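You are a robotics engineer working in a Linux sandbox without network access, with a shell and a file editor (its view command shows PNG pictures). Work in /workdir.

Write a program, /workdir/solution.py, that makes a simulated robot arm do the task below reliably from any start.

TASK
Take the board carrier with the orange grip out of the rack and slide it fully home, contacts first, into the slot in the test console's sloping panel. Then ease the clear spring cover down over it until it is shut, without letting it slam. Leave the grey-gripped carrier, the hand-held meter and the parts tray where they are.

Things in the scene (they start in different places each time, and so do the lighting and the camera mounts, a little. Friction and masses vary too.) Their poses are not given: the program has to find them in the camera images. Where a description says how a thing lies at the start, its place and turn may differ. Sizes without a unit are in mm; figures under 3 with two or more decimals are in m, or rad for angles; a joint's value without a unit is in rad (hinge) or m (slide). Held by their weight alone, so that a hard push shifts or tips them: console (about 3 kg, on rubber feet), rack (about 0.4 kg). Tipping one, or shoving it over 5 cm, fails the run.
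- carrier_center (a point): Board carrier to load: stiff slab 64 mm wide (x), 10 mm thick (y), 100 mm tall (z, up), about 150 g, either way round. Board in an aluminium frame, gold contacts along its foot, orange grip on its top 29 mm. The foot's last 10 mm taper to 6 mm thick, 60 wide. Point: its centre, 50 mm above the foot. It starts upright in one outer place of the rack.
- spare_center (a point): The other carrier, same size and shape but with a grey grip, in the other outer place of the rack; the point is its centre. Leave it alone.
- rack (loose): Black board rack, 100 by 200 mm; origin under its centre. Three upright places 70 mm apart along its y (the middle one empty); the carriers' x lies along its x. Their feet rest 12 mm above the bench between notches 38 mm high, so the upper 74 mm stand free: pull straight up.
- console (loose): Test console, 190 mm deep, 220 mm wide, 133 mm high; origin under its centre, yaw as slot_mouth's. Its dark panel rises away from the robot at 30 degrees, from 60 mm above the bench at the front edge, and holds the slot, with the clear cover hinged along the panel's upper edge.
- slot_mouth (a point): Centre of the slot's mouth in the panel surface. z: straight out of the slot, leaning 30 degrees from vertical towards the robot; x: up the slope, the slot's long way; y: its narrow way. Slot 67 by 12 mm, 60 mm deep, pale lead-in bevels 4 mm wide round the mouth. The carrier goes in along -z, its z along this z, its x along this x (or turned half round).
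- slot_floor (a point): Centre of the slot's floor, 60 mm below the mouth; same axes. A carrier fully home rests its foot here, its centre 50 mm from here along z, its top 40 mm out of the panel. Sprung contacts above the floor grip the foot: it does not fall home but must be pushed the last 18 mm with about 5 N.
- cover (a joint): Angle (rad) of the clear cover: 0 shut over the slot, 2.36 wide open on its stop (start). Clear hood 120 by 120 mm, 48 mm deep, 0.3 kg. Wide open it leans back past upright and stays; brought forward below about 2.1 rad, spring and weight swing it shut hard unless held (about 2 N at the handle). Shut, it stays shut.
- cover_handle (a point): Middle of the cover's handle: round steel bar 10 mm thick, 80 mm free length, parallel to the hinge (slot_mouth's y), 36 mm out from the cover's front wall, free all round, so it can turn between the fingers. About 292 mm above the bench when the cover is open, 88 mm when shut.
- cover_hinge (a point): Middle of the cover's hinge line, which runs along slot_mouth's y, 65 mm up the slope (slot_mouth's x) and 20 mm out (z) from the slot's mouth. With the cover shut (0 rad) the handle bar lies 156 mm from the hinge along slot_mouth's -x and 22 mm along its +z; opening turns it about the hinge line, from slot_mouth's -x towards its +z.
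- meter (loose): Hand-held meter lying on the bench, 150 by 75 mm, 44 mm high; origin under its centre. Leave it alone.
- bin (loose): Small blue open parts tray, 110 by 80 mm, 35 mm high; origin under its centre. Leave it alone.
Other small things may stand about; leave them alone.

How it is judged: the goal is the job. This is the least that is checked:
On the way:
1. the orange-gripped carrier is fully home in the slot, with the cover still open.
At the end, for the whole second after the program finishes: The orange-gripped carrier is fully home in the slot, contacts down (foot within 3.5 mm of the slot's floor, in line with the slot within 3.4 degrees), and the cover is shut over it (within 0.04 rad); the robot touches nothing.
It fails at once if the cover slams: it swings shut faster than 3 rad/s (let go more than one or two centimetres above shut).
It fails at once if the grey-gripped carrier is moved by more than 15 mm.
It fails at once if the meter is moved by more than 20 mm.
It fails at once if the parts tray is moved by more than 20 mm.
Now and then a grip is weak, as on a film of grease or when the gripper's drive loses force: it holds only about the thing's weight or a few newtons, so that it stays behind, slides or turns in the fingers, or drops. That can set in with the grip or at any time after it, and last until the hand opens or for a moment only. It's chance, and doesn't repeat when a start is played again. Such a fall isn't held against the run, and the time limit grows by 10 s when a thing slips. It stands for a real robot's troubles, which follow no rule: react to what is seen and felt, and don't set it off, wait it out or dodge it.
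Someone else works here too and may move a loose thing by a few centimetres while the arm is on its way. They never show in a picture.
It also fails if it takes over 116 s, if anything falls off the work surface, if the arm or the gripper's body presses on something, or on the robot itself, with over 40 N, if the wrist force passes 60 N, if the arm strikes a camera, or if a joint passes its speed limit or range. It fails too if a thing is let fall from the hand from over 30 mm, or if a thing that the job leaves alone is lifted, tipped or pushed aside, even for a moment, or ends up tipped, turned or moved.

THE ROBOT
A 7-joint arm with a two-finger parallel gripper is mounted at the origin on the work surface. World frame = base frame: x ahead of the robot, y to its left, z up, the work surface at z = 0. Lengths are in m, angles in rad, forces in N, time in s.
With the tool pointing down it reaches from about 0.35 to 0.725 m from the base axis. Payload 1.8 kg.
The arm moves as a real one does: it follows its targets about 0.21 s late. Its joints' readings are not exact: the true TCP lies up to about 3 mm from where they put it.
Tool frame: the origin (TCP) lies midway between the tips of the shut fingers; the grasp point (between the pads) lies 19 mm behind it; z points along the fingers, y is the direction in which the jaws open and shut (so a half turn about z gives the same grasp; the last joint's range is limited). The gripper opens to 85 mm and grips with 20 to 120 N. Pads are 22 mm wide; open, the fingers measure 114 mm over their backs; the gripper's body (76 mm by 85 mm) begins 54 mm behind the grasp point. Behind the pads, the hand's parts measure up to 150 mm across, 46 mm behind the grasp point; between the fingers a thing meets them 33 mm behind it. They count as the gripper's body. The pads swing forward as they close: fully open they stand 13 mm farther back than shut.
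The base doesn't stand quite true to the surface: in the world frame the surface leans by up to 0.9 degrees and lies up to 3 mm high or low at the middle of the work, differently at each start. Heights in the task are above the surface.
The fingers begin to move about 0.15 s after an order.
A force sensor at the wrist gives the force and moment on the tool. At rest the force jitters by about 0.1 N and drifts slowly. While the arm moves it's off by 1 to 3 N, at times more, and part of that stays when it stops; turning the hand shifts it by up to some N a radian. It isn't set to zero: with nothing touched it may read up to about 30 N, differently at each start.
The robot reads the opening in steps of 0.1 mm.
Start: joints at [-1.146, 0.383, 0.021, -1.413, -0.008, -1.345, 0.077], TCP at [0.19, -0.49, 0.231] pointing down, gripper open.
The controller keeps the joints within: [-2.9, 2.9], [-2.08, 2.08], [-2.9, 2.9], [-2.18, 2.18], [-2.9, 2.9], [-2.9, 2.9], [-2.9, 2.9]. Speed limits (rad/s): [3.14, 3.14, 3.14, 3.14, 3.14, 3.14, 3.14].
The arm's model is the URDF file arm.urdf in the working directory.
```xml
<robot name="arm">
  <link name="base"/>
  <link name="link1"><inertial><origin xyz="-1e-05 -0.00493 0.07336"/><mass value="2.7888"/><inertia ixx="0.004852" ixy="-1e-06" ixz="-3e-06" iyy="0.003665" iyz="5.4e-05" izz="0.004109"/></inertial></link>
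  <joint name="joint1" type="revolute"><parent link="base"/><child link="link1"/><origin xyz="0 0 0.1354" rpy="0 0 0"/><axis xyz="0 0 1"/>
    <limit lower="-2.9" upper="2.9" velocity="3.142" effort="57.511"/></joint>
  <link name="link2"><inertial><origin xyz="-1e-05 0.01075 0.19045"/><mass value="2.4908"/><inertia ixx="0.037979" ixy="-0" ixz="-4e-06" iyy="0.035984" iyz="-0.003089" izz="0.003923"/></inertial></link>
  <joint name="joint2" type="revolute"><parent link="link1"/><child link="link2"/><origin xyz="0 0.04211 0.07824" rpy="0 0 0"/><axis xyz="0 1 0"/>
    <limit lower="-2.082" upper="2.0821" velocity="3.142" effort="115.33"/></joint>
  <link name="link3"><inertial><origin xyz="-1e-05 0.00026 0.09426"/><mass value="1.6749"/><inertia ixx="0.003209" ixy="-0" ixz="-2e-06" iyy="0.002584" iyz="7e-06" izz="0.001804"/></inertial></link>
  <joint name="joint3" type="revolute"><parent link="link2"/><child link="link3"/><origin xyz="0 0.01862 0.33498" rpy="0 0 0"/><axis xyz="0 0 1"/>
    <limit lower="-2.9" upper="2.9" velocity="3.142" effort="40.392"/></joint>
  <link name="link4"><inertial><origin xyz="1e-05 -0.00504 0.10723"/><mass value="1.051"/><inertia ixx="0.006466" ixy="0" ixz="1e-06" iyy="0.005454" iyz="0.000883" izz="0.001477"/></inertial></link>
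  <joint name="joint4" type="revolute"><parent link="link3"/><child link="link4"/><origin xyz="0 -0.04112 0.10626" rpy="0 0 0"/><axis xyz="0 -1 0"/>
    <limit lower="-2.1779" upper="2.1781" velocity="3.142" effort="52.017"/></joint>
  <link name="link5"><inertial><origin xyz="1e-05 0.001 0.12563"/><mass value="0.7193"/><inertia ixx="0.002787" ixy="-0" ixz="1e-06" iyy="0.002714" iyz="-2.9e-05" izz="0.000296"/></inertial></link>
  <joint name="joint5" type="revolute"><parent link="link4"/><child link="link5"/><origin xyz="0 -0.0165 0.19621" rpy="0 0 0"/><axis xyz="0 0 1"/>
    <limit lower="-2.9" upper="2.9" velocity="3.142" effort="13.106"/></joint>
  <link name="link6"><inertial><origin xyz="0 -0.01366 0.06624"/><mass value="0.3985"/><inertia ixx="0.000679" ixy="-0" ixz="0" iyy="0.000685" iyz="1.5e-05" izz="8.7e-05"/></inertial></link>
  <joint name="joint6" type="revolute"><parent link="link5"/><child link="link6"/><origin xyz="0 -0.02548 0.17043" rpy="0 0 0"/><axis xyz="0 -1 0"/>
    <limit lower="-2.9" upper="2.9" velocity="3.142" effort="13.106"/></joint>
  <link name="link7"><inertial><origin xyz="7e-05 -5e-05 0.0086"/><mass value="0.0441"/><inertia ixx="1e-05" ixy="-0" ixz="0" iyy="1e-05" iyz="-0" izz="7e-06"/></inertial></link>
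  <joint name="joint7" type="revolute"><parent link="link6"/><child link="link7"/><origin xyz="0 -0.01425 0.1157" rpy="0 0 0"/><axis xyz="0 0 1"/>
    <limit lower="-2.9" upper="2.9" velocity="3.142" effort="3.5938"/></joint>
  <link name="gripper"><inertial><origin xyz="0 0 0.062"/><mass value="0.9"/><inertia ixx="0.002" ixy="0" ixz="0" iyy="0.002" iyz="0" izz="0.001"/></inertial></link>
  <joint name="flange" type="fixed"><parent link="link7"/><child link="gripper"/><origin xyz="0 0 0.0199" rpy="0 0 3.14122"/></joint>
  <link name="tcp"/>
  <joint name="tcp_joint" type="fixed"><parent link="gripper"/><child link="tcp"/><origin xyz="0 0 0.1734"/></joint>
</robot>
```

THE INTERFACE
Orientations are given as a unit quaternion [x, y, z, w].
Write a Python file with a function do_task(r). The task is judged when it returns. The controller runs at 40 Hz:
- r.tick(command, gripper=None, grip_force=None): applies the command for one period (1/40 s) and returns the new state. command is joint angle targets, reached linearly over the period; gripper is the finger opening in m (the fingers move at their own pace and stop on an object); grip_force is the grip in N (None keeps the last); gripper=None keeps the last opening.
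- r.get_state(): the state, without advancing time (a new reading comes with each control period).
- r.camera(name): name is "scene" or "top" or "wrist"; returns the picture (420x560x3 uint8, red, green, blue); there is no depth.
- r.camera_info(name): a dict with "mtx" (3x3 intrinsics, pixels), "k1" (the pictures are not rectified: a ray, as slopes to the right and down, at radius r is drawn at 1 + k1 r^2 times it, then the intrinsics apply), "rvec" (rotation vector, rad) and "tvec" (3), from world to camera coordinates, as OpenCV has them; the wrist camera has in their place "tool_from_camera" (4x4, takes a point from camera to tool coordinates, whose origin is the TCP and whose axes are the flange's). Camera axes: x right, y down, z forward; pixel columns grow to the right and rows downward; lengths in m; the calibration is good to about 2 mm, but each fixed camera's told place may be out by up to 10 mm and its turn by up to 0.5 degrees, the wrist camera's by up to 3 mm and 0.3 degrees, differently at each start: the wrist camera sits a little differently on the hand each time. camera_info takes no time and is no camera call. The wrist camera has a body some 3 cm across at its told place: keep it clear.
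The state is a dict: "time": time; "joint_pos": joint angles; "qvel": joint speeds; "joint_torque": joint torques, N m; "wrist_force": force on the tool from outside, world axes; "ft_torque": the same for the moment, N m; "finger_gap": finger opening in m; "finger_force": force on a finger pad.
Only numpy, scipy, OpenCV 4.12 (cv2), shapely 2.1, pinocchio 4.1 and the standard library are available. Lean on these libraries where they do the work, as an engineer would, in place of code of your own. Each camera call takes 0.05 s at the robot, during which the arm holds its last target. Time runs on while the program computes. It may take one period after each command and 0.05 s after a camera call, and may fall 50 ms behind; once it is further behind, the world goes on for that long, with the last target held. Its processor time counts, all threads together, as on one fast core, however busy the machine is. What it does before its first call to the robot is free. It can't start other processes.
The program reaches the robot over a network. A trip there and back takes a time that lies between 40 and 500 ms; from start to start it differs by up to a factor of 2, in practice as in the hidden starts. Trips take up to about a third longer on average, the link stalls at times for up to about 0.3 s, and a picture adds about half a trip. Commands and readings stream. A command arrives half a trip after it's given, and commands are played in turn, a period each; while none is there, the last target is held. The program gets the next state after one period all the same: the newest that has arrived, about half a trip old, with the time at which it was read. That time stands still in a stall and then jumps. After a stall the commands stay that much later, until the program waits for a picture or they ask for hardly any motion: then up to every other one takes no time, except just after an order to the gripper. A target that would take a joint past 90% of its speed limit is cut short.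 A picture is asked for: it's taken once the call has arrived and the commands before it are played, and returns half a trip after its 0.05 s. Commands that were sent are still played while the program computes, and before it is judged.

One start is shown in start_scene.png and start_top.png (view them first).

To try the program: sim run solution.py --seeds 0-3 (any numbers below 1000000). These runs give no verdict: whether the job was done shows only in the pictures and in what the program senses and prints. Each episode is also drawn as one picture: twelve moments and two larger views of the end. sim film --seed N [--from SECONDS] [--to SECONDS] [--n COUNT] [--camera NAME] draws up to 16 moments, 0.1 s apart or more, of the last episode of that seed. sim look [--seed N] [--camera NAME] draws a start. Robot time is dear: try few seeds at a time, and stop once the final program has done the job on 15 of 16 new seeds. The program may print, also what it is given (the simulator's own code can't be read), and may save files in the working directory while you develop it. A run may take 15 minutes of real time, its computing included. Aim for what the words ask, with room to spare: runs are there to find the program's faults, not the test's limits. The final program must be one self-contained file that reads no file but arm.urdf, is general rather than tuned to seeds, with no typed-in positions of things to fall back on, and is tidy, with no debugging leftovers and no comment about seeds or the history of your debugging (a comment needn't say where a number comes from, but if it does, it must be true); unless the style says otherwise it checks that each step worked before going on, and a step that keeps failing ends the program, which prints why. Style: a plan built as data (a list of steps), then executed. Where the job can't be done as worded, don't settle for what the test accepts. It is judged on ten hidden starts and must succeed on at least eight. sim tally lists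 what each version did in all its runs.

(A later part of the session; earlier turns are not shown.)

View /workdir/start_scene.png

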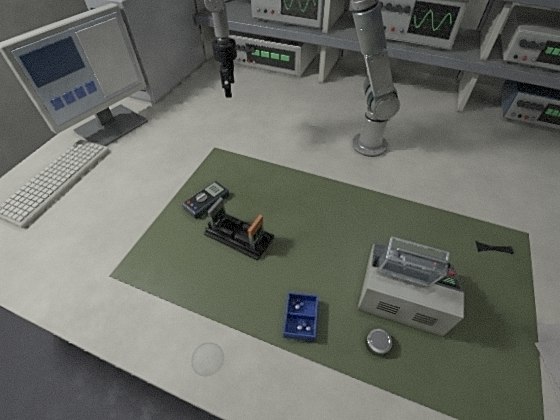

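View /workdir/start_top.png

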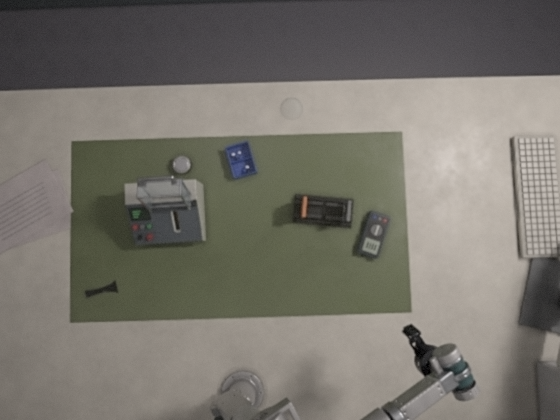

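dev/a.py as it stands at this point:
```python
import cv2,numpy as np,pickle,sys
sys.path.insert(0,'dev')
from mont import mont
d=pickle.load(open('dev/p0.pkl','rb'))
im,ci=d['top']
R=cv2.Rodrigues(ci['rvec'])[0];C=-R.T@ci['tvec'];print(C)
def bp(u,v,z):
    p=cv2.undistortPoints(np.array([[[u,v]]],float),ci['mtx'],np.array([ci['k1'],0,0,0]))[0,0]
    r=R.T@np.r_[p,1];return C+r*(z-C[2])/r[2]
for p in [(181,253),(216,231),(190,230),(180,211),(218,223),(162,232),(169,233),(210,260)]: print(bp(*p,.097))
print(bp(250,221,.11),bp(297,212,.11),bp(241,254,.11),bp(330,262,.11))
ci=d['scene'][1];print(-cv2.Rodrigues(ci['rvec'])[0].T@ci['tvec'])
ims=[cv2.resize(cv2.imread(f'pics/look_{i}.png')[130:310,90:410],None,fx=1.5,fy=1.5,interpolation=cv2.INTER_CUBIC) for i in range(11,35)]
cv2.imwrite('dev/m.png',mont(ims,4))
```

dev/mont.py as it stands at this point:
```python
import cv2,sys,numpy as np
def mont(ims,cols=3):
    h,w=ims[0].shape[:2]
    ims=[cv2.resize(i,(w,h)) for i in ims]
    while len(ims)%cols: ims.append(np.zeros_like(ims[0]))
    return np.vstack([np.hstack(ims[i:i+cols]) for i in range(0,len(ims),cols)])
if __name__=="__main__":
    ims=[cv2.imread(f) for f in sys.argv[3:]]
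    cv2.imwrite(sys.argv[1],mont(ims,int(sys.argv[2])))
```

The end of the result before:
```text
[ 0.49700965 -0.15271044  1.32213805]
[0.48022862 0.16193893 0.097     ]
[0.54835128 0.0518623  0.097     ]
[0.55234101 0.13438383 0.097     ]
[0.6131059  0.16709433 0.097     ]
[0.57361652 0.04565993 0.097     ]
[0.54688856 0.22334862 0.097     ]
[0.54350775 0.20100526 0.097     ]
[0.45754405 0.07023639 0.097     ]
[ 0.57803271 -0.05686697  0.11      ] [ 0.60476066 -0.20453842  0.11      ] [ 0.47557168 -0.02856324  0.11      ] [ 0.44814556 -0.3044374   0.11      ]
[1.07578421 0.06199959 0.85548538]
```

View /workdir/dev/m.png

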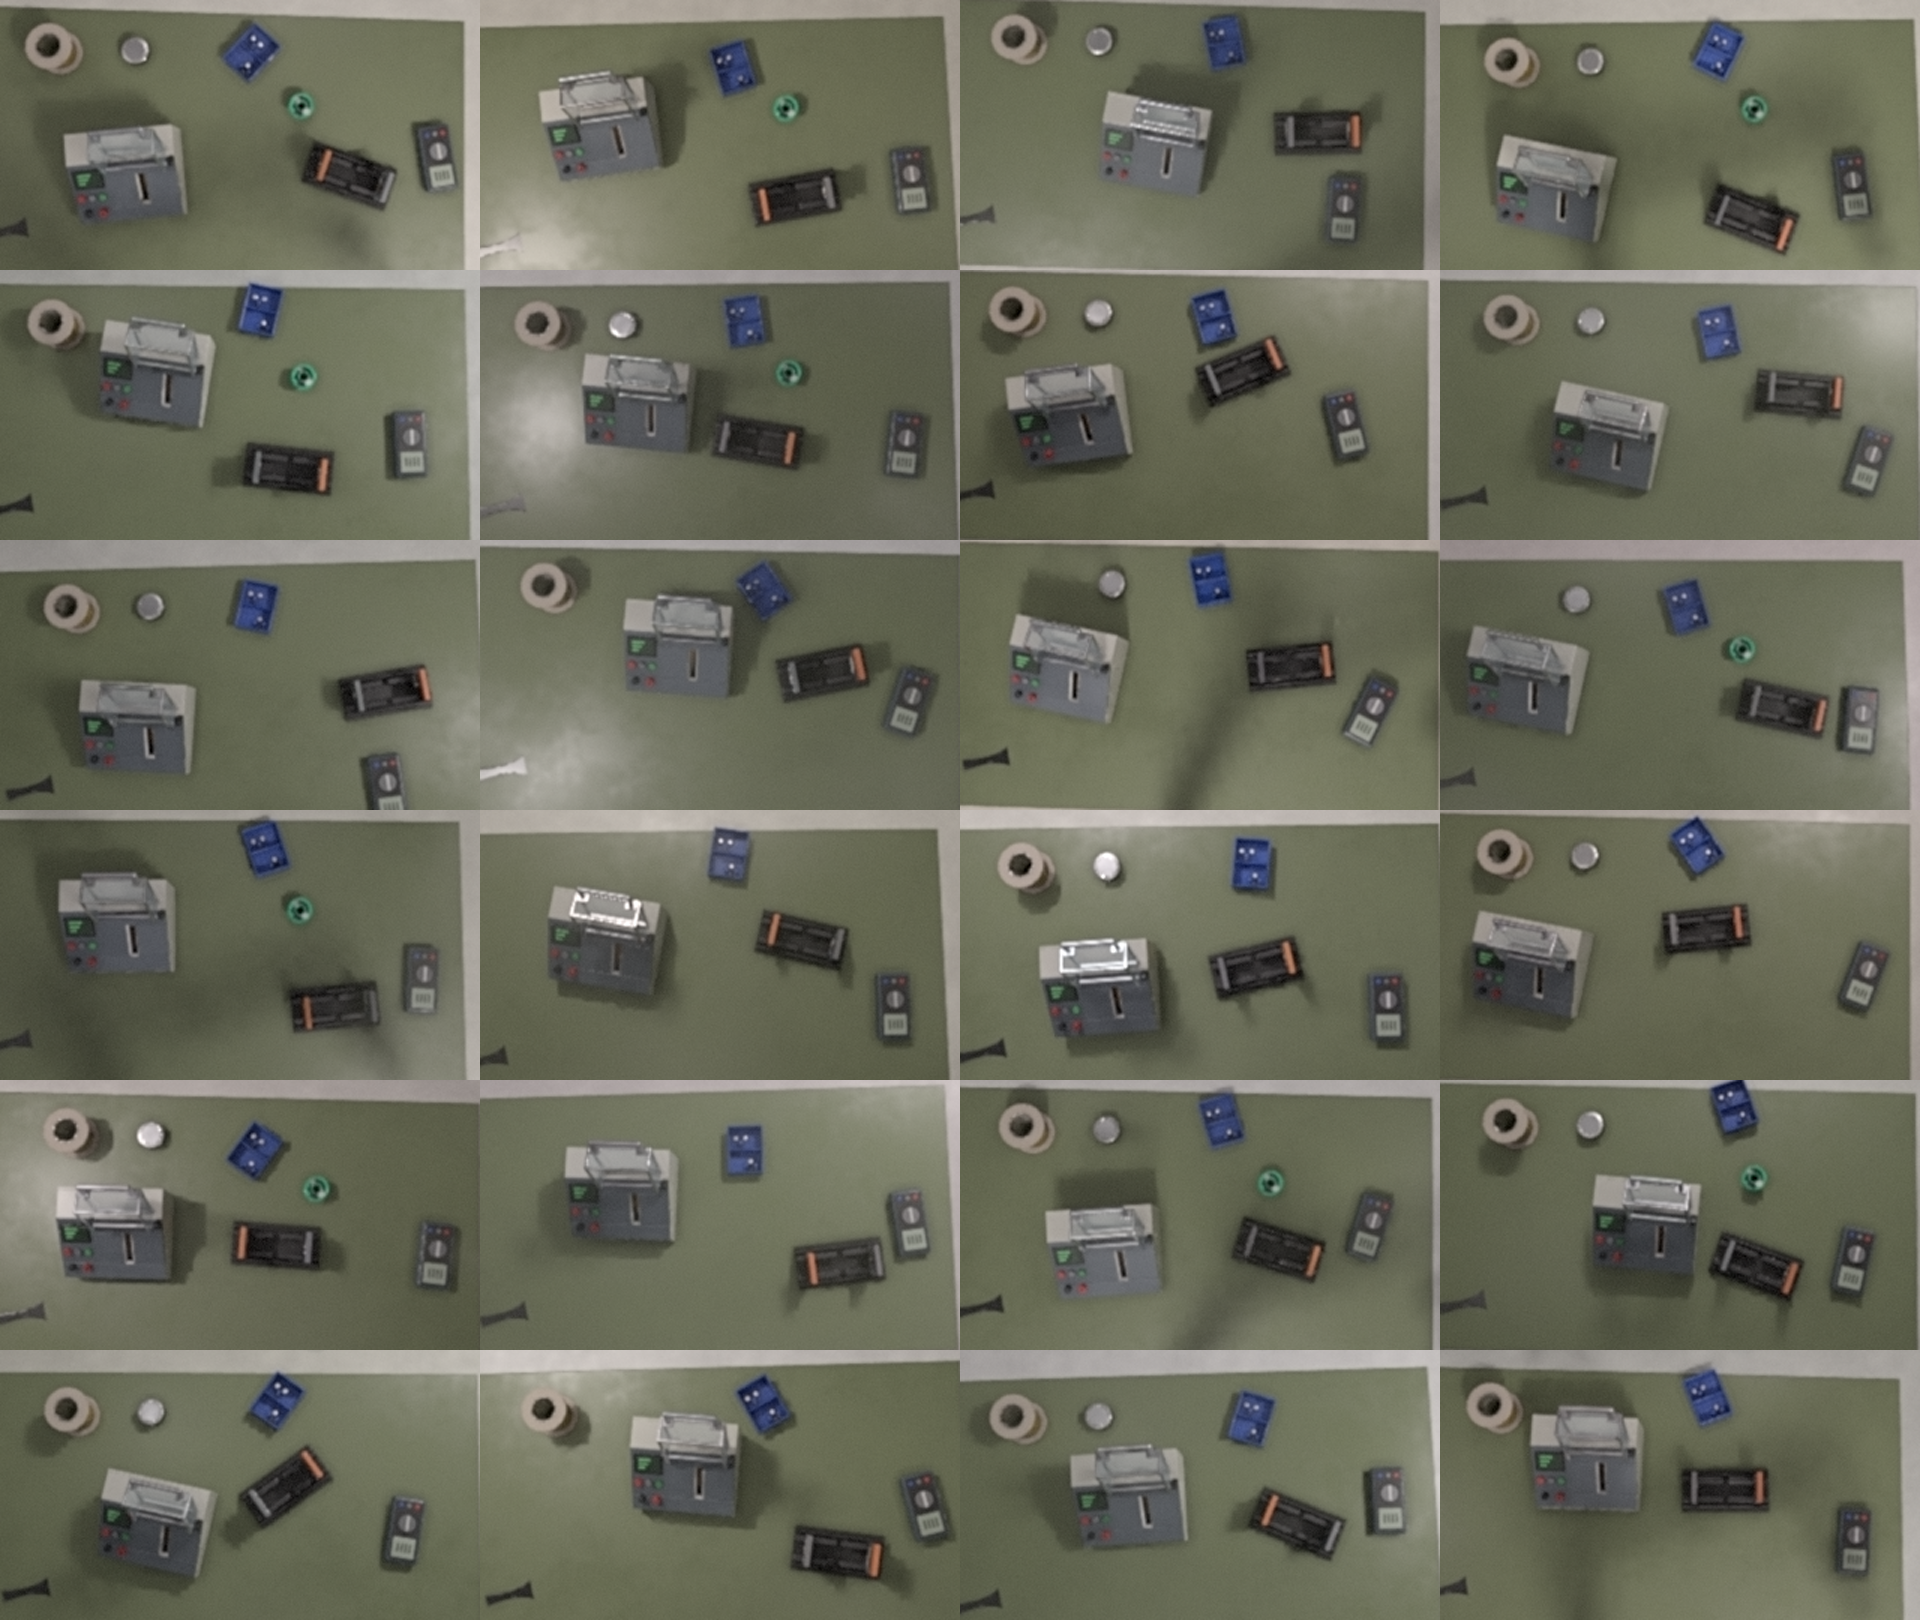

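```bash
cd /workdir; cat > dev/kin.py <<'E'
import numpy as np, cv2, pickle, pinocchio as pin
from scipy.spatial.transform import Rotation as Rot
M=pin.buildModelFromUrdf('arm.urdf');D=M.createData();F=M.getFrameId('tcp')
def fk(q):
    pin.framesForwardKinematics(M,D,q);return D.oMf[F].homogeneous.copy()
def ik(T,q,n=100):
    q=q.copy()
    for i in range(n):
        C=fk(q);e=np.r_[T[:3,3]-C[:3,3],pin.log3(T[:3,:3]@C[:3,:3].T)]
        J=pin.computeFrameJacobian(M,D,q,F,pin.LOCAL_WORLD_ALIGNED)
        J=np.vstack([J,[0,0,1,0,0,0,0]]);e=np.r_[e,-q[2]]
        dq=np.linalg.solve(J.T@J+1e-5*np.eye(7),J.T@e)
        q+=dq*min(1,.2/np.abs(dq).max()) if np.abs(dq).max()>0 else 0
        if np.abs(e).max()<1e-6:break
    return q
def tr(x=0,y=0,z=0):
    T=np.eye(4);T[:3,3]=x,y,z;return T
def ro(a,d):
    T=np.eye(4);T[:3,:3]=Rot.from_euler(a,d,degrees=True).as_matrix();return T
q0=np.array([-1.146, 0.383, 0.021, -1.413, -0.008, -1.345, 0.077])
DOWN=ro('y',180)
E
cat > dev/a.py <<'E'
exec(open('dev/kin.py').read())
np.set_printoptions(precision=3,suppress=True)
print(fk(q0))
qq=q0.copy();qq[0]=0
for x,y in [(.45,.05),(.47,.05),(.48,.16),(.53,.1),(.6,.2)]:
  for yaw in (-15,15):
    S=tr(x,y,.097)@ro('z',yaw)@ro('y',-30)
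    print(x,y,yaw)
    for h in (.015,.09): print('  ins',ik(S@tr(z=h)@DOWN,qq))
    H=S@tr(-.091,0,.042)
    for t in (0,15,30): print('  shut',t,ik(H@ro('y',30-t)@DOWN@ro('z',90)@tr(z=.012),qq))
E
python3 dev/a.py
```

```text
[[ 0.361 -0.933  0.     0.19 ]
 [-0.933 -0.361 -0.001 -0.49 ]
 [ 0.001 -0.    -1.     0.232]
 [ 0.     0.     0.     1.   ]]
0.45 0.05 -15
  ins [ 0.365  0.137 -0.    -2.36  -0.979 -0.361 -1.633]
  ins [ 0.479 -0.057  0.    -2.307 -0.652 -0.59  -1.905]
  shut 0 [ 0.313  0.228 -0.    -2.125 -0.    -0.788 -0.996]
  shut 15 [ 0.446  0.12   0.    -2.344 -0.356 -0.504 -0.565]
  shut 30 [ 0.522  0.084 -0.    -2.582 -1.343 -0.371  0.47 ]
0.45 0.05 15
  ins [ 0.149  0.11   0.    -2.281  0.244 -0.237  2.807]
  ins [ 0.135 -0.104 -0.    -2.269  0.143 -0.461  2.904]
  shut 0 [ 0.172  0.214 -0.    -2.144 -0.    -0.783 -1.66 ]
  shut 15 [ 0.146  0.087  0.    -2.339  0.068 -0.456 -1.743]
  shut 30 [ 0.064  0.025 -0.    -2.48   0.682 -0.156 -2.418]
0.47 0.05 -15
  ins [ 0.346  0.174 -0.    -2.31  -0.951 -0.359 -1.679]
  ins [ 0.449 -0.013  0.    -2.265 -0.644 -0.574 -1.938]
  shut 0 [ 0.296  0.265 -0.    -2.073 -0.    -0.803 -1.012]
  shut 15 [ 0.419  0.157  0.    -2.296 -0.341 -0.508 -0.606]
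  shut 30 [ 0.483  0.119 -0.    -2.54  -1.348 -0.355  0.437]
0.47 0.05 15
  ins [ 0.139  0.15   0.    -2.231  0.252 -0.248  2.79 ]
  ins [ 0.125 -0.056 -0.    -2.225  0.155 -0.457  2.884]
  shut 0 [ 0.163  0.252 -0.    -2.092 -0.    -0.798 -1.67 ]
  shut 15 [ 0.137  0.128 -0.    -2.289  0.072 -0.465 -1.756]
  shut 30 [ 0.059  0.067 -0.    -2.433  0.677 -0.161 -2.418]
0.48 0.16 -15
  ins [ 0.616  0.277  0.    -2.164 -0.886 -0.52  -1.519]
  ins [ 0.712  0.122  0.    -2.123 -0.69  -0.707 -1.676]
  shut 0 [ 0.537  0.348  0.    -1.949  0.    -0.844 -0.771]
  shut 15 [ 0.678  0.266  0.    -2.151 -0.378 -0.602 -0.331]
  shut 30 [ 0.8    0.25  -0.    -2.35  -1.072 -0.52   0.437]
0.48 0.16 15
  ins [ 0.445  0.209  0.    -2.226 -0.451 -0.211  3.743]
  ins [ 0.476  0.013  0.    -2.203 -0.261 -0.425  3.566]
  shut 0 [ 0.427  0.312  0.    -2.005 -0.    -0.825 -1.406]
  shut 15 [ 0.464  0.188 -0.    -2.233 -0.116 -0.467 -1.271]
  shut 30 [ 0.233  0.118  0.    -2.489 -2.63   0.017  1.035]
0.53 0.1 -15
  ins [ 0.421  0.311  0.    -2.111 -0.847 -0.435 -1.729]
  ins [ 0.5    0.149  0.    -2.087 -0.646 -0.611 -1.898]
  shut 0 [ 0.364  0.394  0.    -1.876 -0.    -0.871 -0.945]
  shut 15 [ 0.474  0.295  0.    -2.102 -0.326 -0.573 -0.574]
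  shut 30 [ 0.552  0.258  0.    -2.341 -1.173 -0.405  0.314]
0.53 0.1 15
  ins [ 0.251  0.272  0.    -2.088  0.021 -0.257  3.113]
  ins [ 0.25   0.088 -0.    -2.094  0.014 -0.437  3.119]
  shut 0 [ 0.253  0.373  0.    -1.91  -0.    -0.858 -1.579]
  shut 15 [ 0.251  0.251 -0.    -2.132  0.006 -0.497 -1.586]
  shut 30 [ 0.248  0.187 -0.    -2.343  0.08  -0.088 -1.663]
0.6 0.2 -15
  ins [ 0.553  0.502 -0.    -1.791 -0.71  -0.592 -1.779]
  ins [ 0.615  0.369 -0.    -1.784 -0.612 -0.732 -1.855]
  shut 0 [ 0.488  0.58   0.    -1.56  -0.    -1.001 -0.821]
  shut 15 [ 0.59   0.487  0.    -1.789 -0.302 -0.714 -0.504]
  shut 30 [ 0.681  0.45   0.    -2.014 -0.91  -0.538  0.138]
0.6 0.2 15
  ins [ 0.418  0.44   0.    -1.852 -0.235 -0.34   3.5  ]
  ins [ 0.432  0.279 -0.    -1.873 -0.185 -0.479  3.455]
  shut 0 [ 0.402  0.544  0.    -1.624  0.    -0.973 -1.43 ]
  shut 15 [ 0.425  0.419  0.    -1.881 -0.076 -0.584 -1.349]
  shut 30 [ 0.432  0.347 -0.    -2.174 -0.688 -0.134 -0.739]
```

```bash
cd /workdir; sed -i "s/DOWN=ro('y',180)/DOWN=ro('x',180)/" dev/kin.py; (cat dev/kin.py; cat <<'E'
def do_task(r):
    q=np.array(r.get_state()['joint_pos']);out=[]
    def go(T,t=2,g=None):
        nonlocal q
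        q1=ik(T,q);print(q1.round(2));n=int(t*40)
        for i in range(1,n+1):
            s=i/n;s=s**3*(10-15*s+6*s*s);r.tick(q+(q1-q)*s,gripper=g)
        q=q1
        for i in range(30):r.tick(q)
        im=r.camera('wrist');s=r.get_state();print((np.array(s['joint_pos'])-q).round(4),s['wrist_force'].round(1))
        out.append((im,r.camera_info('wrist'),np.array(s['joint_pos'])))
    C=tr(.578,-.057,.112)@ro('z',12)
    S=tr(.480,.162,.097)@ro('z',-12)@ro('y',-30)
    go(C@tr(z=.12)@DOWN,3)
    go(C@tr(z=.04)@DOWN,1.5,.04)
    go(C@ro('y',12)@tr(z=.04)@DOWN,1.5,0)
    go(C@tr(-.1,z=.16)@DOWN,1.5,.085)
    go(S@tr(z=.16)@ro('y',15)@DOWN)
    go(S@tr(-.04,0,z=.10)@ro('y',10)@DOWN)
    go(S@tr(-.02,0,z=.05)@ro('y',10)@DOWN)
    go(S@tr(0,0,z=.12)@ro('y',15)@DOWN@ro('z',90))
    go(S@tr(0.12,0,z=.2)@ro('y',0)@DOWN@ro('z',90))
    go(S@tr(0.05,0,z=.2)@ro('y',0)@DOWN)
    go(S@tr(0.12,0,z=.2)@ro('y',0)@DOWN@ro('z',-90))
    go(S@tr(0,0,z=.12)@ro('y',15)@DOWN@ro('z',-90))
    pickle.dump(out,open('dev/p1.pkl','wb'))
E
) > dev/p1.py; sim run dev/p1.py --seeds 0; python3 -c "
import pickle,cv2,sys;sys.path.insert(0,'dev');from mont import mont
cv2.imwrite('dev/m.png',mont([o[0][...,::-1] for o in pickle.load(open('dev/p1.pkl','rb'))],3))"
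```

View /workdir/dev/m.png

```text
seed 0: ran (37.04 s)
  peaks (forces smoothed over 0.04 s; joint_speed as a share of its limit): {'wrist_N': 0.99, 'joint_speed': 0.52}
  printed:
    [-0.04  0.52  0.   -1.21 -0.   -1.42 -0.24]
    [-0.     -0.     -0.0002 -0.     -0.0003  0.     -0.    ] [-7.8 -1.5 -7.3]
    [-0.04  0.56  0.   -1.36 -0.   -1.22 -0.24]
    [ 0.     -0.     -0.0002  0.     -0.     -0.     -0.    ] [-7.7 -1.  -6.9]
    [-0.01  0.73  0.   -1.09 -0.04 -1.52 -0.21]
    [-0.  0. -0.  0. -0. -0.  0.] [-7.9 -1.4 -5.2]
    [-0.09  0.28  0.   -1.44 -0.   -1.42 -0.29]
    [-0.      0.0001  0.0001  0.     -0.0002 -0.0001 -0.    ] [-7.9 -1.4 -7.5]
    [ 0.64  0.07 -0.   -1.86 -0.23 -1.05  0.94]
    [-0.0001  0.      0.0005  0.      0.0001  0.      0.0006] [-5.4  1.7 -8.7]
    [ 0.7   0.1  -0.   -2.08 -0.39 -0.78  1.16]
    [-0.      0.     -0.     -0.     -0.0001  0.      0.    ] [-4.8  1.5 -9.3]
    [ 0.61  0.22  0.   -2.05 -0.41 -0.67  1.12]
    [ 0.     -0.      0.0001 -0.      0.      0.     -0.    ] [-4.8  1.8 -9.3]
    [ 0.6   0.13 -0.   -1.89 -0.23 -0.95  2.5 ]
    [-0. -0. -0.  0. -0.  0. -0.] [ 7.  2. -6.]
    [ 0.61  0.05  0.   -1.72 -0.44 -1.04  2.55]
    [-0.     -0.     -0.0001 -0.      0.     -0.     -0.    ] [ 6.4  1.7 -4.4]
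    [ 0.74 -0.03  0.   -1.91 -0.5  -1.    1.17]
    [-0.     -0.     -0.0002  0.0001  0.     -0.     -0.0012] [ -4.4   1.2 -11. ]
    [ 0.61  0.05  0.   -1.72 -0.44 -1.04 -0.59]
    [-0.     -0.      0.0004 -0.0001 -0.0001  0.0001  0.    ] [ -4.3 -11.   -9.4]
    [ 0.6   0.13 -0.   -1.89 -0.23 -0.95 -0.64]
    [ 0.      0.     -0.      0.      0.      0.0001  0.    ] [ -5.  -11.1  -8.4]
seed 0 drawn, picture: /workdir/pics/film_2_0.png
1 run
```

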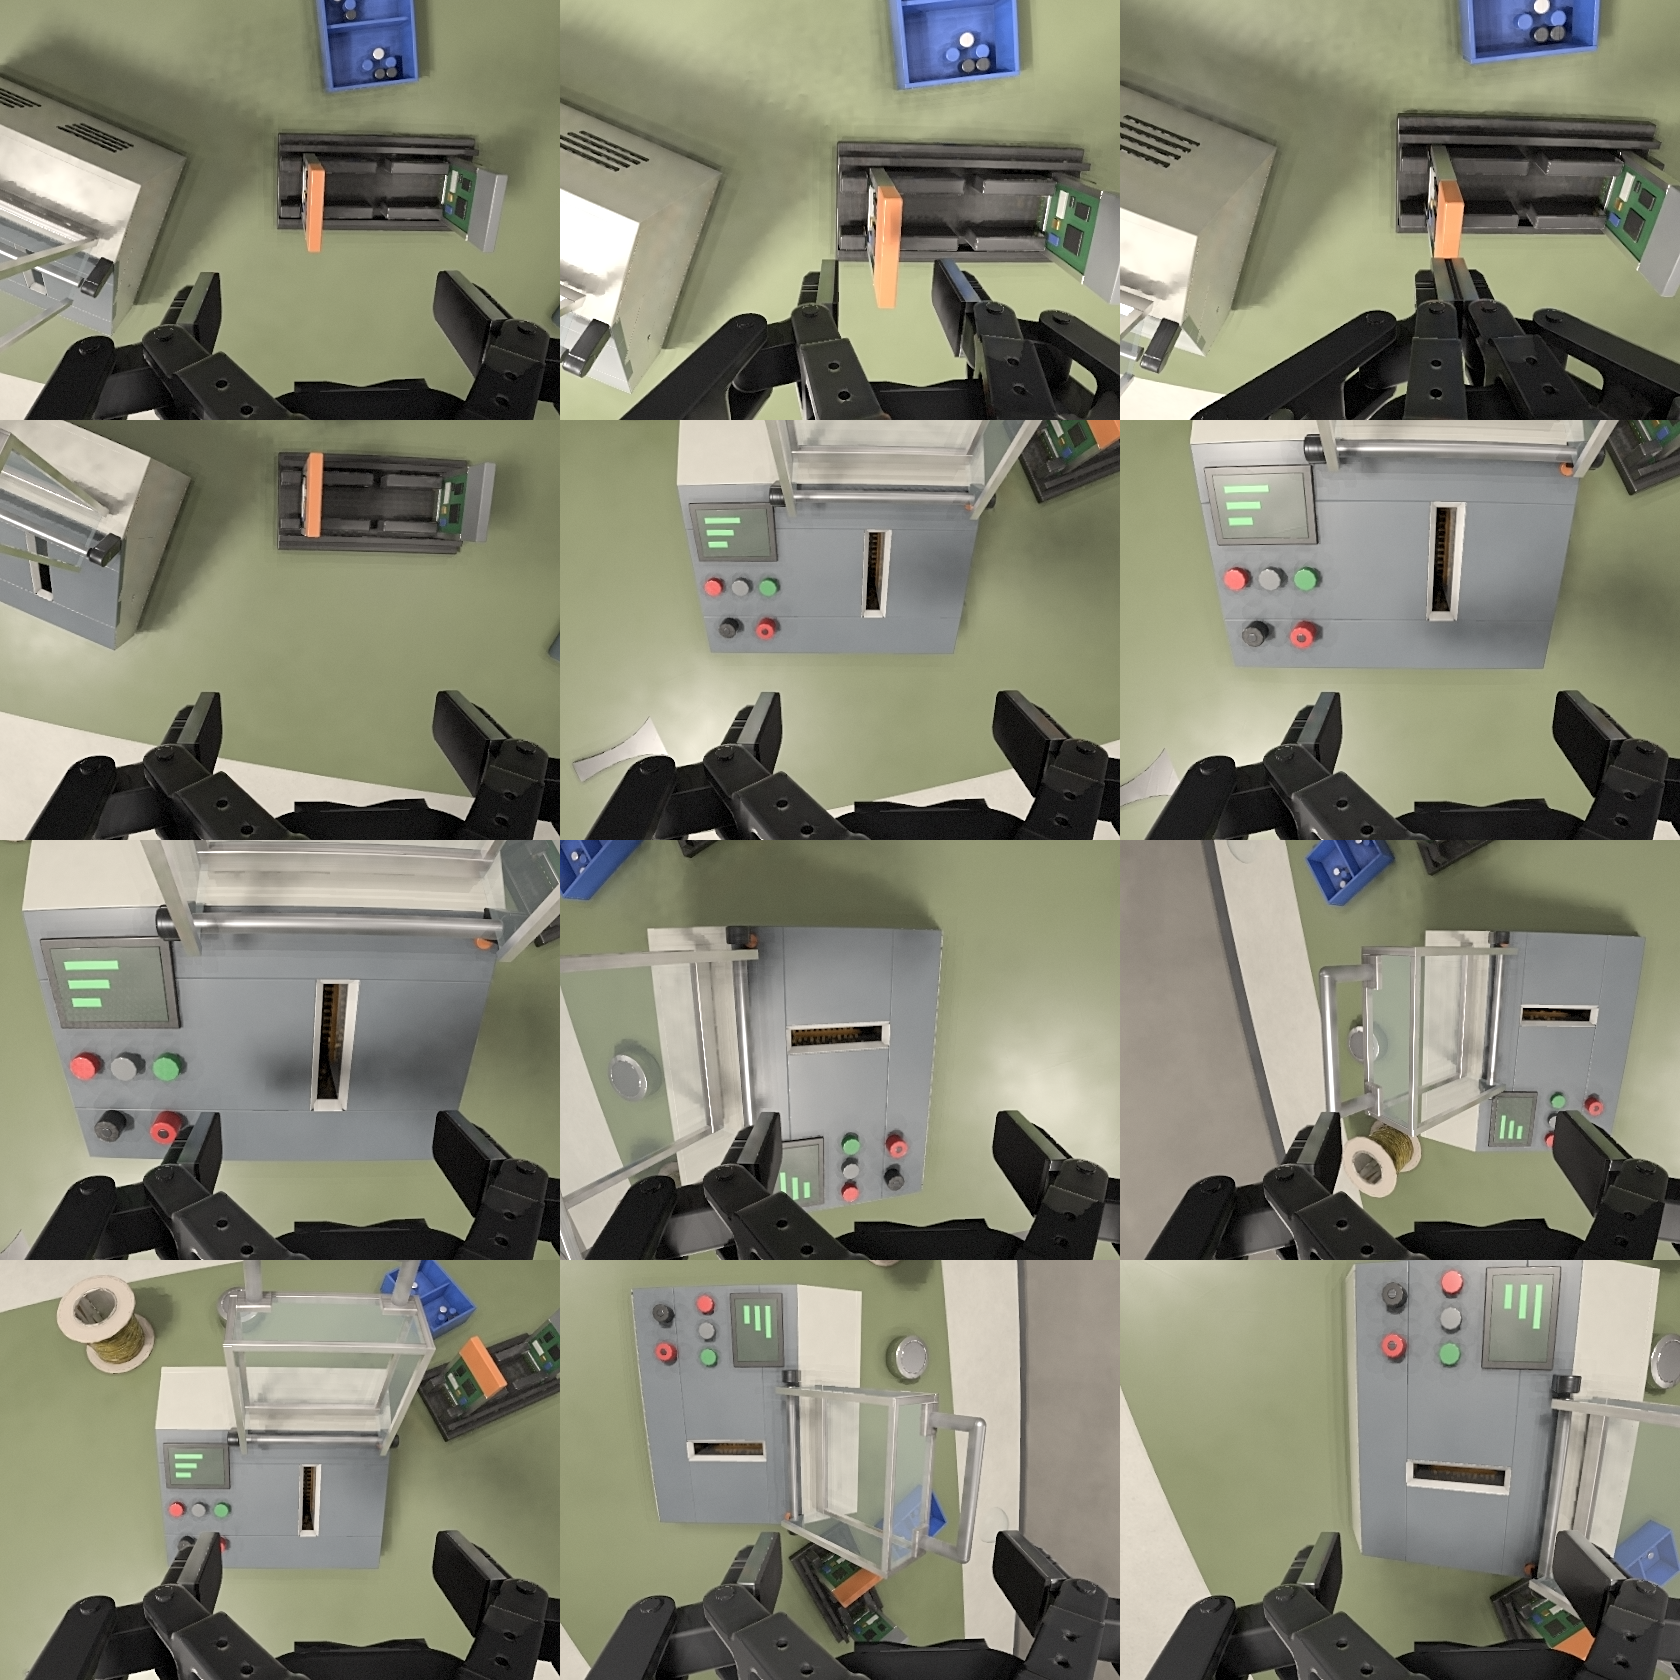

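```bash
cd /workdir; python3 -c "
import pickle,cv2,sys;sys.path.insert(0,'dev');from mont import mont
o=[o[0][...,::-1] for o in pickle.load(open('dev/p1.pkl','rb'))]
z=lambda i:cv2.resize(i,(960,720),interpolation=cv2.INTER_CUBIC)
cv2.imwrite('dev/m.png',mont([z(o[6][80:335,30:370]),z(o[1][150:330,220:460]),z(o[2][140:320,220:460]),z(o[8][90:330,180:500])],2))"
```

View /workdir/dev/m.png

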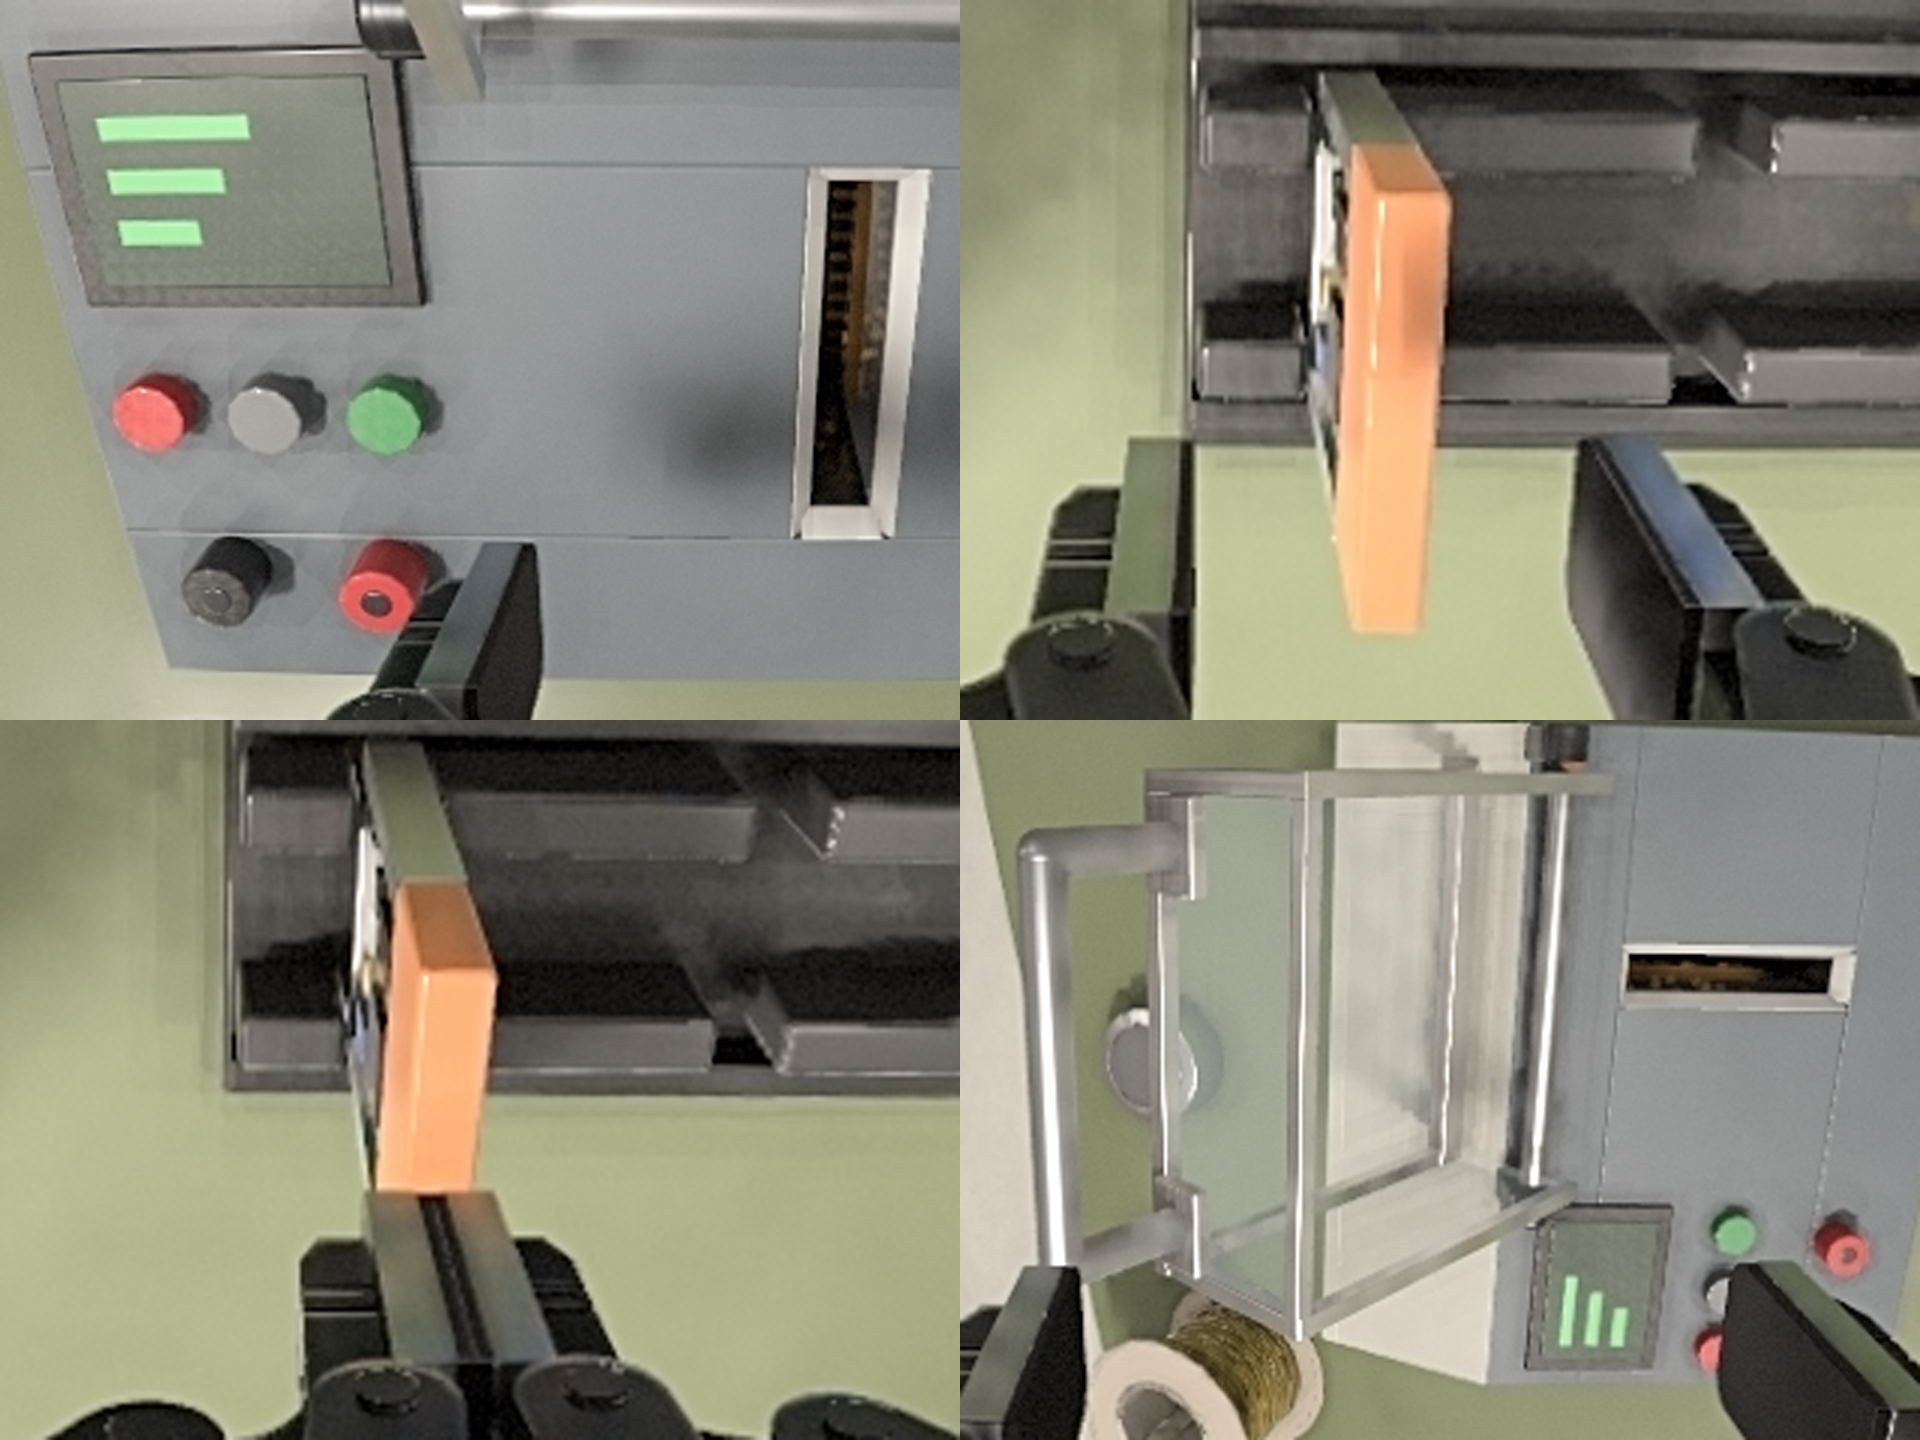

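```bash
cd /workdir; cat > dev/p2.py <<'E'
import numpy as np, pickle
def do_task(r):
    s=r.get_state(); d={n:(r.camera(n),r.camera_info(n)) for n in ("top","wrist")}; d['s']=s
    k='%06d'%(abs(d['top'][1]['tvec'][0])*1e9%1e6); print(k, d['wrist'][1]['tool_from_camera'][:3,3].round(4),d['wrist'][1]['mtx'][0].round(1),s['finger_gap'])
    pickle.dump(d,open(f'dev/st_{k}.pkl','wb'))
E
sim run dev/p2.py --seeds 0-11 | grep -A1 printed | grep -v -e printed -e '^--'
cat > dev/ba.py <<'E'
exec(open('dev/kin.py').read())
from scipy.optimize import least_squares
np.set_printoptions(precision=2,suppress=True,linewidth=150)
o=pickle.load(open('dev/p1.pkl','rb'))[4:]
def proj(P,Tc,ci,fs=1):
    p=(P-Tc[:3,3])@Tc[:3,:3];p=p[:,:2]/p[:,2:];p=p*(1+ci['k1']*(p**2).sum(1,keepdims=True));return p*ci['mtx'][0,0]*fs+ci['mtx'][:2,2]
def ex(v):
    T=np.eye(4);T[:3,3]=v[:3];T[:3,:3]=Rot.from_rotvec(v[3:]).as_matrix();return T
def blobs(im):
    f=im.astype(np.float32);R,G,B=f[...,0],f[...,1],f[...,2]
    out=[]
    for m in ((R-G>.3*R)&(R-G>25)&(G-B<.3*(R-G)),(G-R>.22*G)&(G-R>20)):
        n,l,st,c=cv2.connectedComponentsWithStats(m.astype(np.uint8));cs=[]
        for i in range(1,n):
            if st[i,4]<15:continue
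            h=cv2.convexHull(np.argwhere(l==i)[:,::-1].astype(np.int32));mm=cv2.moments(h)
            if mm['m00']>0:cs.append((mm['m10']/mm['m00'],mm['m01']/mm['m00']))
        out.append(np.array(cs))
    return out
S=tr(.480,.162,.097)@ro('z',-12)@ro('y',-30)
im,ci,q=o[1];Tc=np.linalg.inv(S)@fk(q)@ci['tool_from_camera']
def bp(u,z):
    p=cv2.undistortPoints(np.array([[u]],float),ci['mtx'],np.array([ci['k1'],0,0,0]))[0,0];r=Tc[:3,:3]@np.r_[p,1];return Tc[:3,3]+r*(z-Tc[2,3])/r[2]
c=bp((324,143),0);print(c*1e3)
L=np.array([bp(u,.004)-c for u in [(115,158),(182,215),(185,158),(126,68),(123,85),(120,101)]]);kind=[0,0,1,1,1,1]
S=S@tr(*c)
x=np.zeros(6+6+18+2+1+6*len(o))
def unpack(x): return S@ex(x[:6]),ex(x[6:12]),L+x[12:30].reshape(6,3),np.array([.0375+x[30],.01+x[31],0]),1+x[32],x[33:].reshape(-1,6)
rim=[(np.array([sx,t,0]),np.array([0,1,0])) for sx in(-1,1) for t in np.linspace(-.6,.6,5)]+[(np.array([t,sy,0]),np.array([1,0,0])) for sy in(-1,1) for t in np.linspace(-.85,.85,10)]
for it in range(4):
    Sx,C,Lx,h,fs,dv=unpack(x);obs=[]
    for k,(im,ci,q) in enumerate(o):
        Tc=np.linalg.inv(Sx)@fk(q)@ex(dv[k])@ci['tool_from_camera']@C;b=blobs(im);p=proj(Lx,Tc,ci,fs);bl=[];ed=[]
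        for j in range(6):
            d=np.linalg.norm(b[kind[j]]-p[j],axis=1)
            if d.min()<(7 if it==0 else 2) and (k,j) not in [(2,1),(3,3),(4,0),(5,1)]: bl.append((j,b[kind[j]][d.argmin()]))
        g=im.mean(2).astype(np.float32)
        if it:
          for u,t in rim:
            a,b2,c2=proj(np.array([u*h,u*h+t*1e-3,u*0]),Tc,ci,fs);n=(b2-a)[::-1]*[1,-1];n/=np.linalg.norm(n);n*=np.sign(n@(a-c2))
            s=np.arange(-4,4.01,.1);P=(a+s[:,None]*n).astype(np.float32);v=cv2.remap(g,P[None,:,0],P[None,:,1],cv2.INTER_CUBIC)[0];gr=v[:-10]-v[10:];i=gr.argmax()
            if gr[i]>15: ed.append((u,n,n@a+s[i+5]))
        obs.append((bl,ed))
    def res(x):
        Sx,C,Lx,h,fs,dv=unpack(x);r=[]
        for k,(im,ci,q) in enumerate(o):
            Tc=np.linalg.inv(Sx)@fk(q)@ex(dv[k])@ci['tool_from_camera']@C;bl,ed=obs[k];p=proj(Lx,Tc,ci,fs)
            for j,u in bl:r+=list((p[j]-u)/.3)
            if ed: r+=list(((proj(np.array([e[0] for e in ed])*h,Tc,ci,fs)*[e[1] for e in ed]).sum(1)-[e[2] for e in ed])/.4)
        return np.r_[r,x[6:9]/.002,x[9:12]/.003,x[12:30]/(.01 if it else .0005),x[30:32]/.0002,x[32]/.005,(dv/[.0005,.0005,.0005,.002,.002,.002]).ravel()]
    s=least_squares(res,x,loss='soft_l1',x_scale=.001);x=s.x;print(np.std(s.fun),[(len(a),len(b)) for a,b in obs])
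Sx,C,Lx,h,fs,dv=unpack(x);print(Sx[:3,3]*1e3,Rot.from_matrix(Sx[:3,:3]).as_euler('ZYX',degrees=True),x[6:12]*1e3,h*1e3,fs);print(Lx*1e3);print(dv*1e3)
pickle.dump((Sx,C,fs,dv),open('dev/ba.pkl','wb'))
k=1;im,ci,q=o[k];Tc=np.linalg.inv(Sx)@fk(q)@ex(dv[k])@ci['tool_from_camera']@C
for u in [(113,245),(424,248),(70,28),(84,47),(191,45),(197,124),(102,125),(150,158),(134,214)]:print(u,bp(u,0)*1e3)
import sys;sys.path.insert(0,'dev');from mont import mont
ims=[]
for k in (4,6):
    im,ci,q=o[k];Tc=np.linalg.inv(Sx)@fk(q)@ex(dv[k])@ci['tool_from_camera']@C;im=cv2.resize(im[...,::-1],None,fx=1.7,fy=1.7)
    H=tr(.065,0,.02)@ro('y',np.degrees(2.36))
    P=[(H@[-.156,y,.022,1])[:3] for y in(-.04,0,.04)]+[[.065,y,.02] for y in(-.06,0,.06)]+[(H@[-.12,y,z,1])[:3] for y in(-.06,.06) for z in (-.02,.028)]
    for p in proj(np.array(P),Tc,ci,fs):cv2.circle(im,tuple(((p+.5)*1.7).astype(int)),3,(0,0,255),-1)
    ims.append(im)
cv2.imwrite('dev/m.png',mont(ims,2))
E
python3 dev/ba.py
```

View /workdir/dev/m.png

```text
    897877 [ 0.0714 -0.0169 -0.1429] [365.5   0.  284.5] 0.085432
    342283 [ 0.0714 -0.0169 -0.1429] [365.5   0.  284.5] 0.085432
    130008 [ 0.0714 -0.0169 -0.1429] [365.5   0.  284.5] 0.085432
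    770241 [ 0.0714 -0.0169 -0.1429] [365.5   0.  284.5] 0.085432
    581328 [ 0.0714 -0.0169 -0.1429] [365.5   0.  284.5] 0.085432
    453780 [ 0.0714 -0.0169 -0.1429] [365.5   0.  284.5] 0.085432
    707785 [ 0.0714 -0.0169 -0.1429] [365.5   0.  284.5] 0.085432
    156091 [ 0.0714 -0.0169 -0.1429] [365.5   0.  284.5] 0.085432
    666165 [ 0.0714 -0.0169 -0.1429] [365.5   0.  284.5] 0.085432
    356163 [ 0.0714 -0.0169 -0.1429] [365.5   0.  284.5] 0.085432
    266119 [ 0.0714 -0.0169 -0.1429] [365.5   0.  284.5] 0.085432
    924858 [ 0.0714 -0.0169 -0.1429] [365.5   0.  284.5] 0.085432
[-11.6   -8.64   0.  ]
0.7792151365028734 [(6, 0), (5, 0), (5, 0), (4, 0), (2, 0), (4, 0), (3, 0), (0, 0)]
2.132270414272411 [(6, 20), (5, 18), (5, 12), (4, 11), (2, 21), (4, 22), (5, 24), (2, 17)]
2.0224302377880834 [(6, 27), (5, 29), (5, 26), (5, 23), (2, 23), (4, 28), (6, 27), (5, 25)]
1.842765321617073 [(6, 27), (5, 28), (5, 26), (5, 23), (2, 23), (4, 28), (6, 25), (5, 24)]
[465.57 155.12 102.47] [-12.48 -30.41  -0.34] [-0.71 -1.44 -0.08  0.26  2.36  0.98] [37.64  7.82  0.  ] 1.00118282742462
[[ -7.7  131.13   5.24]
 [-44.84  92.21   7.88]
 [ -7.66  86.89   4.86]
 [ 46.31 114.26   9.2 ]
 [ 36.45 118.47   5.91]
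 [ 27.32 122.04   5.08]]
[[ 0.07 -0.01 -0.03 -0.73  0.47 -0.59]
 [-0.07 -0.05  0.08  0.06 -1.03  0.02]
 [-0.19  0.22 -0.14  0.71  0.58 -0.07]
 [-0.01 -0.05  0.11 -0.31  0.34  0.03]
 [ 0.1  -0.04 -0.05  0.13 -0.62 -0.31]
 [ 0.02 -0.11  0.05 -0.12  0.17  0.54]
 [ 0.04  0.05  0.32 -0.34  0.03  0.46]
 [ 0.1  -0.05 -0.32 -0.43 -0.1   0.07]]
(113, 245) [-75.02 149.32   0.  ]
(424, 248) [-74.11 -73.13   0.  ]
(70, 28) [ 67.96 147.63   0.  ]
(84, 47) [ 57.44 141.17   0.  ]
(191, 45) [56.99 79.05  0.  ]
(197, 124) [12.36 79.45  0.  ]
(102, 125) [ 12.04 138.83   0.  ]
(150, 158) [ -9.31 111.52   0.  ]
(134, 214) [-49.51 128.99   0.  ]
```

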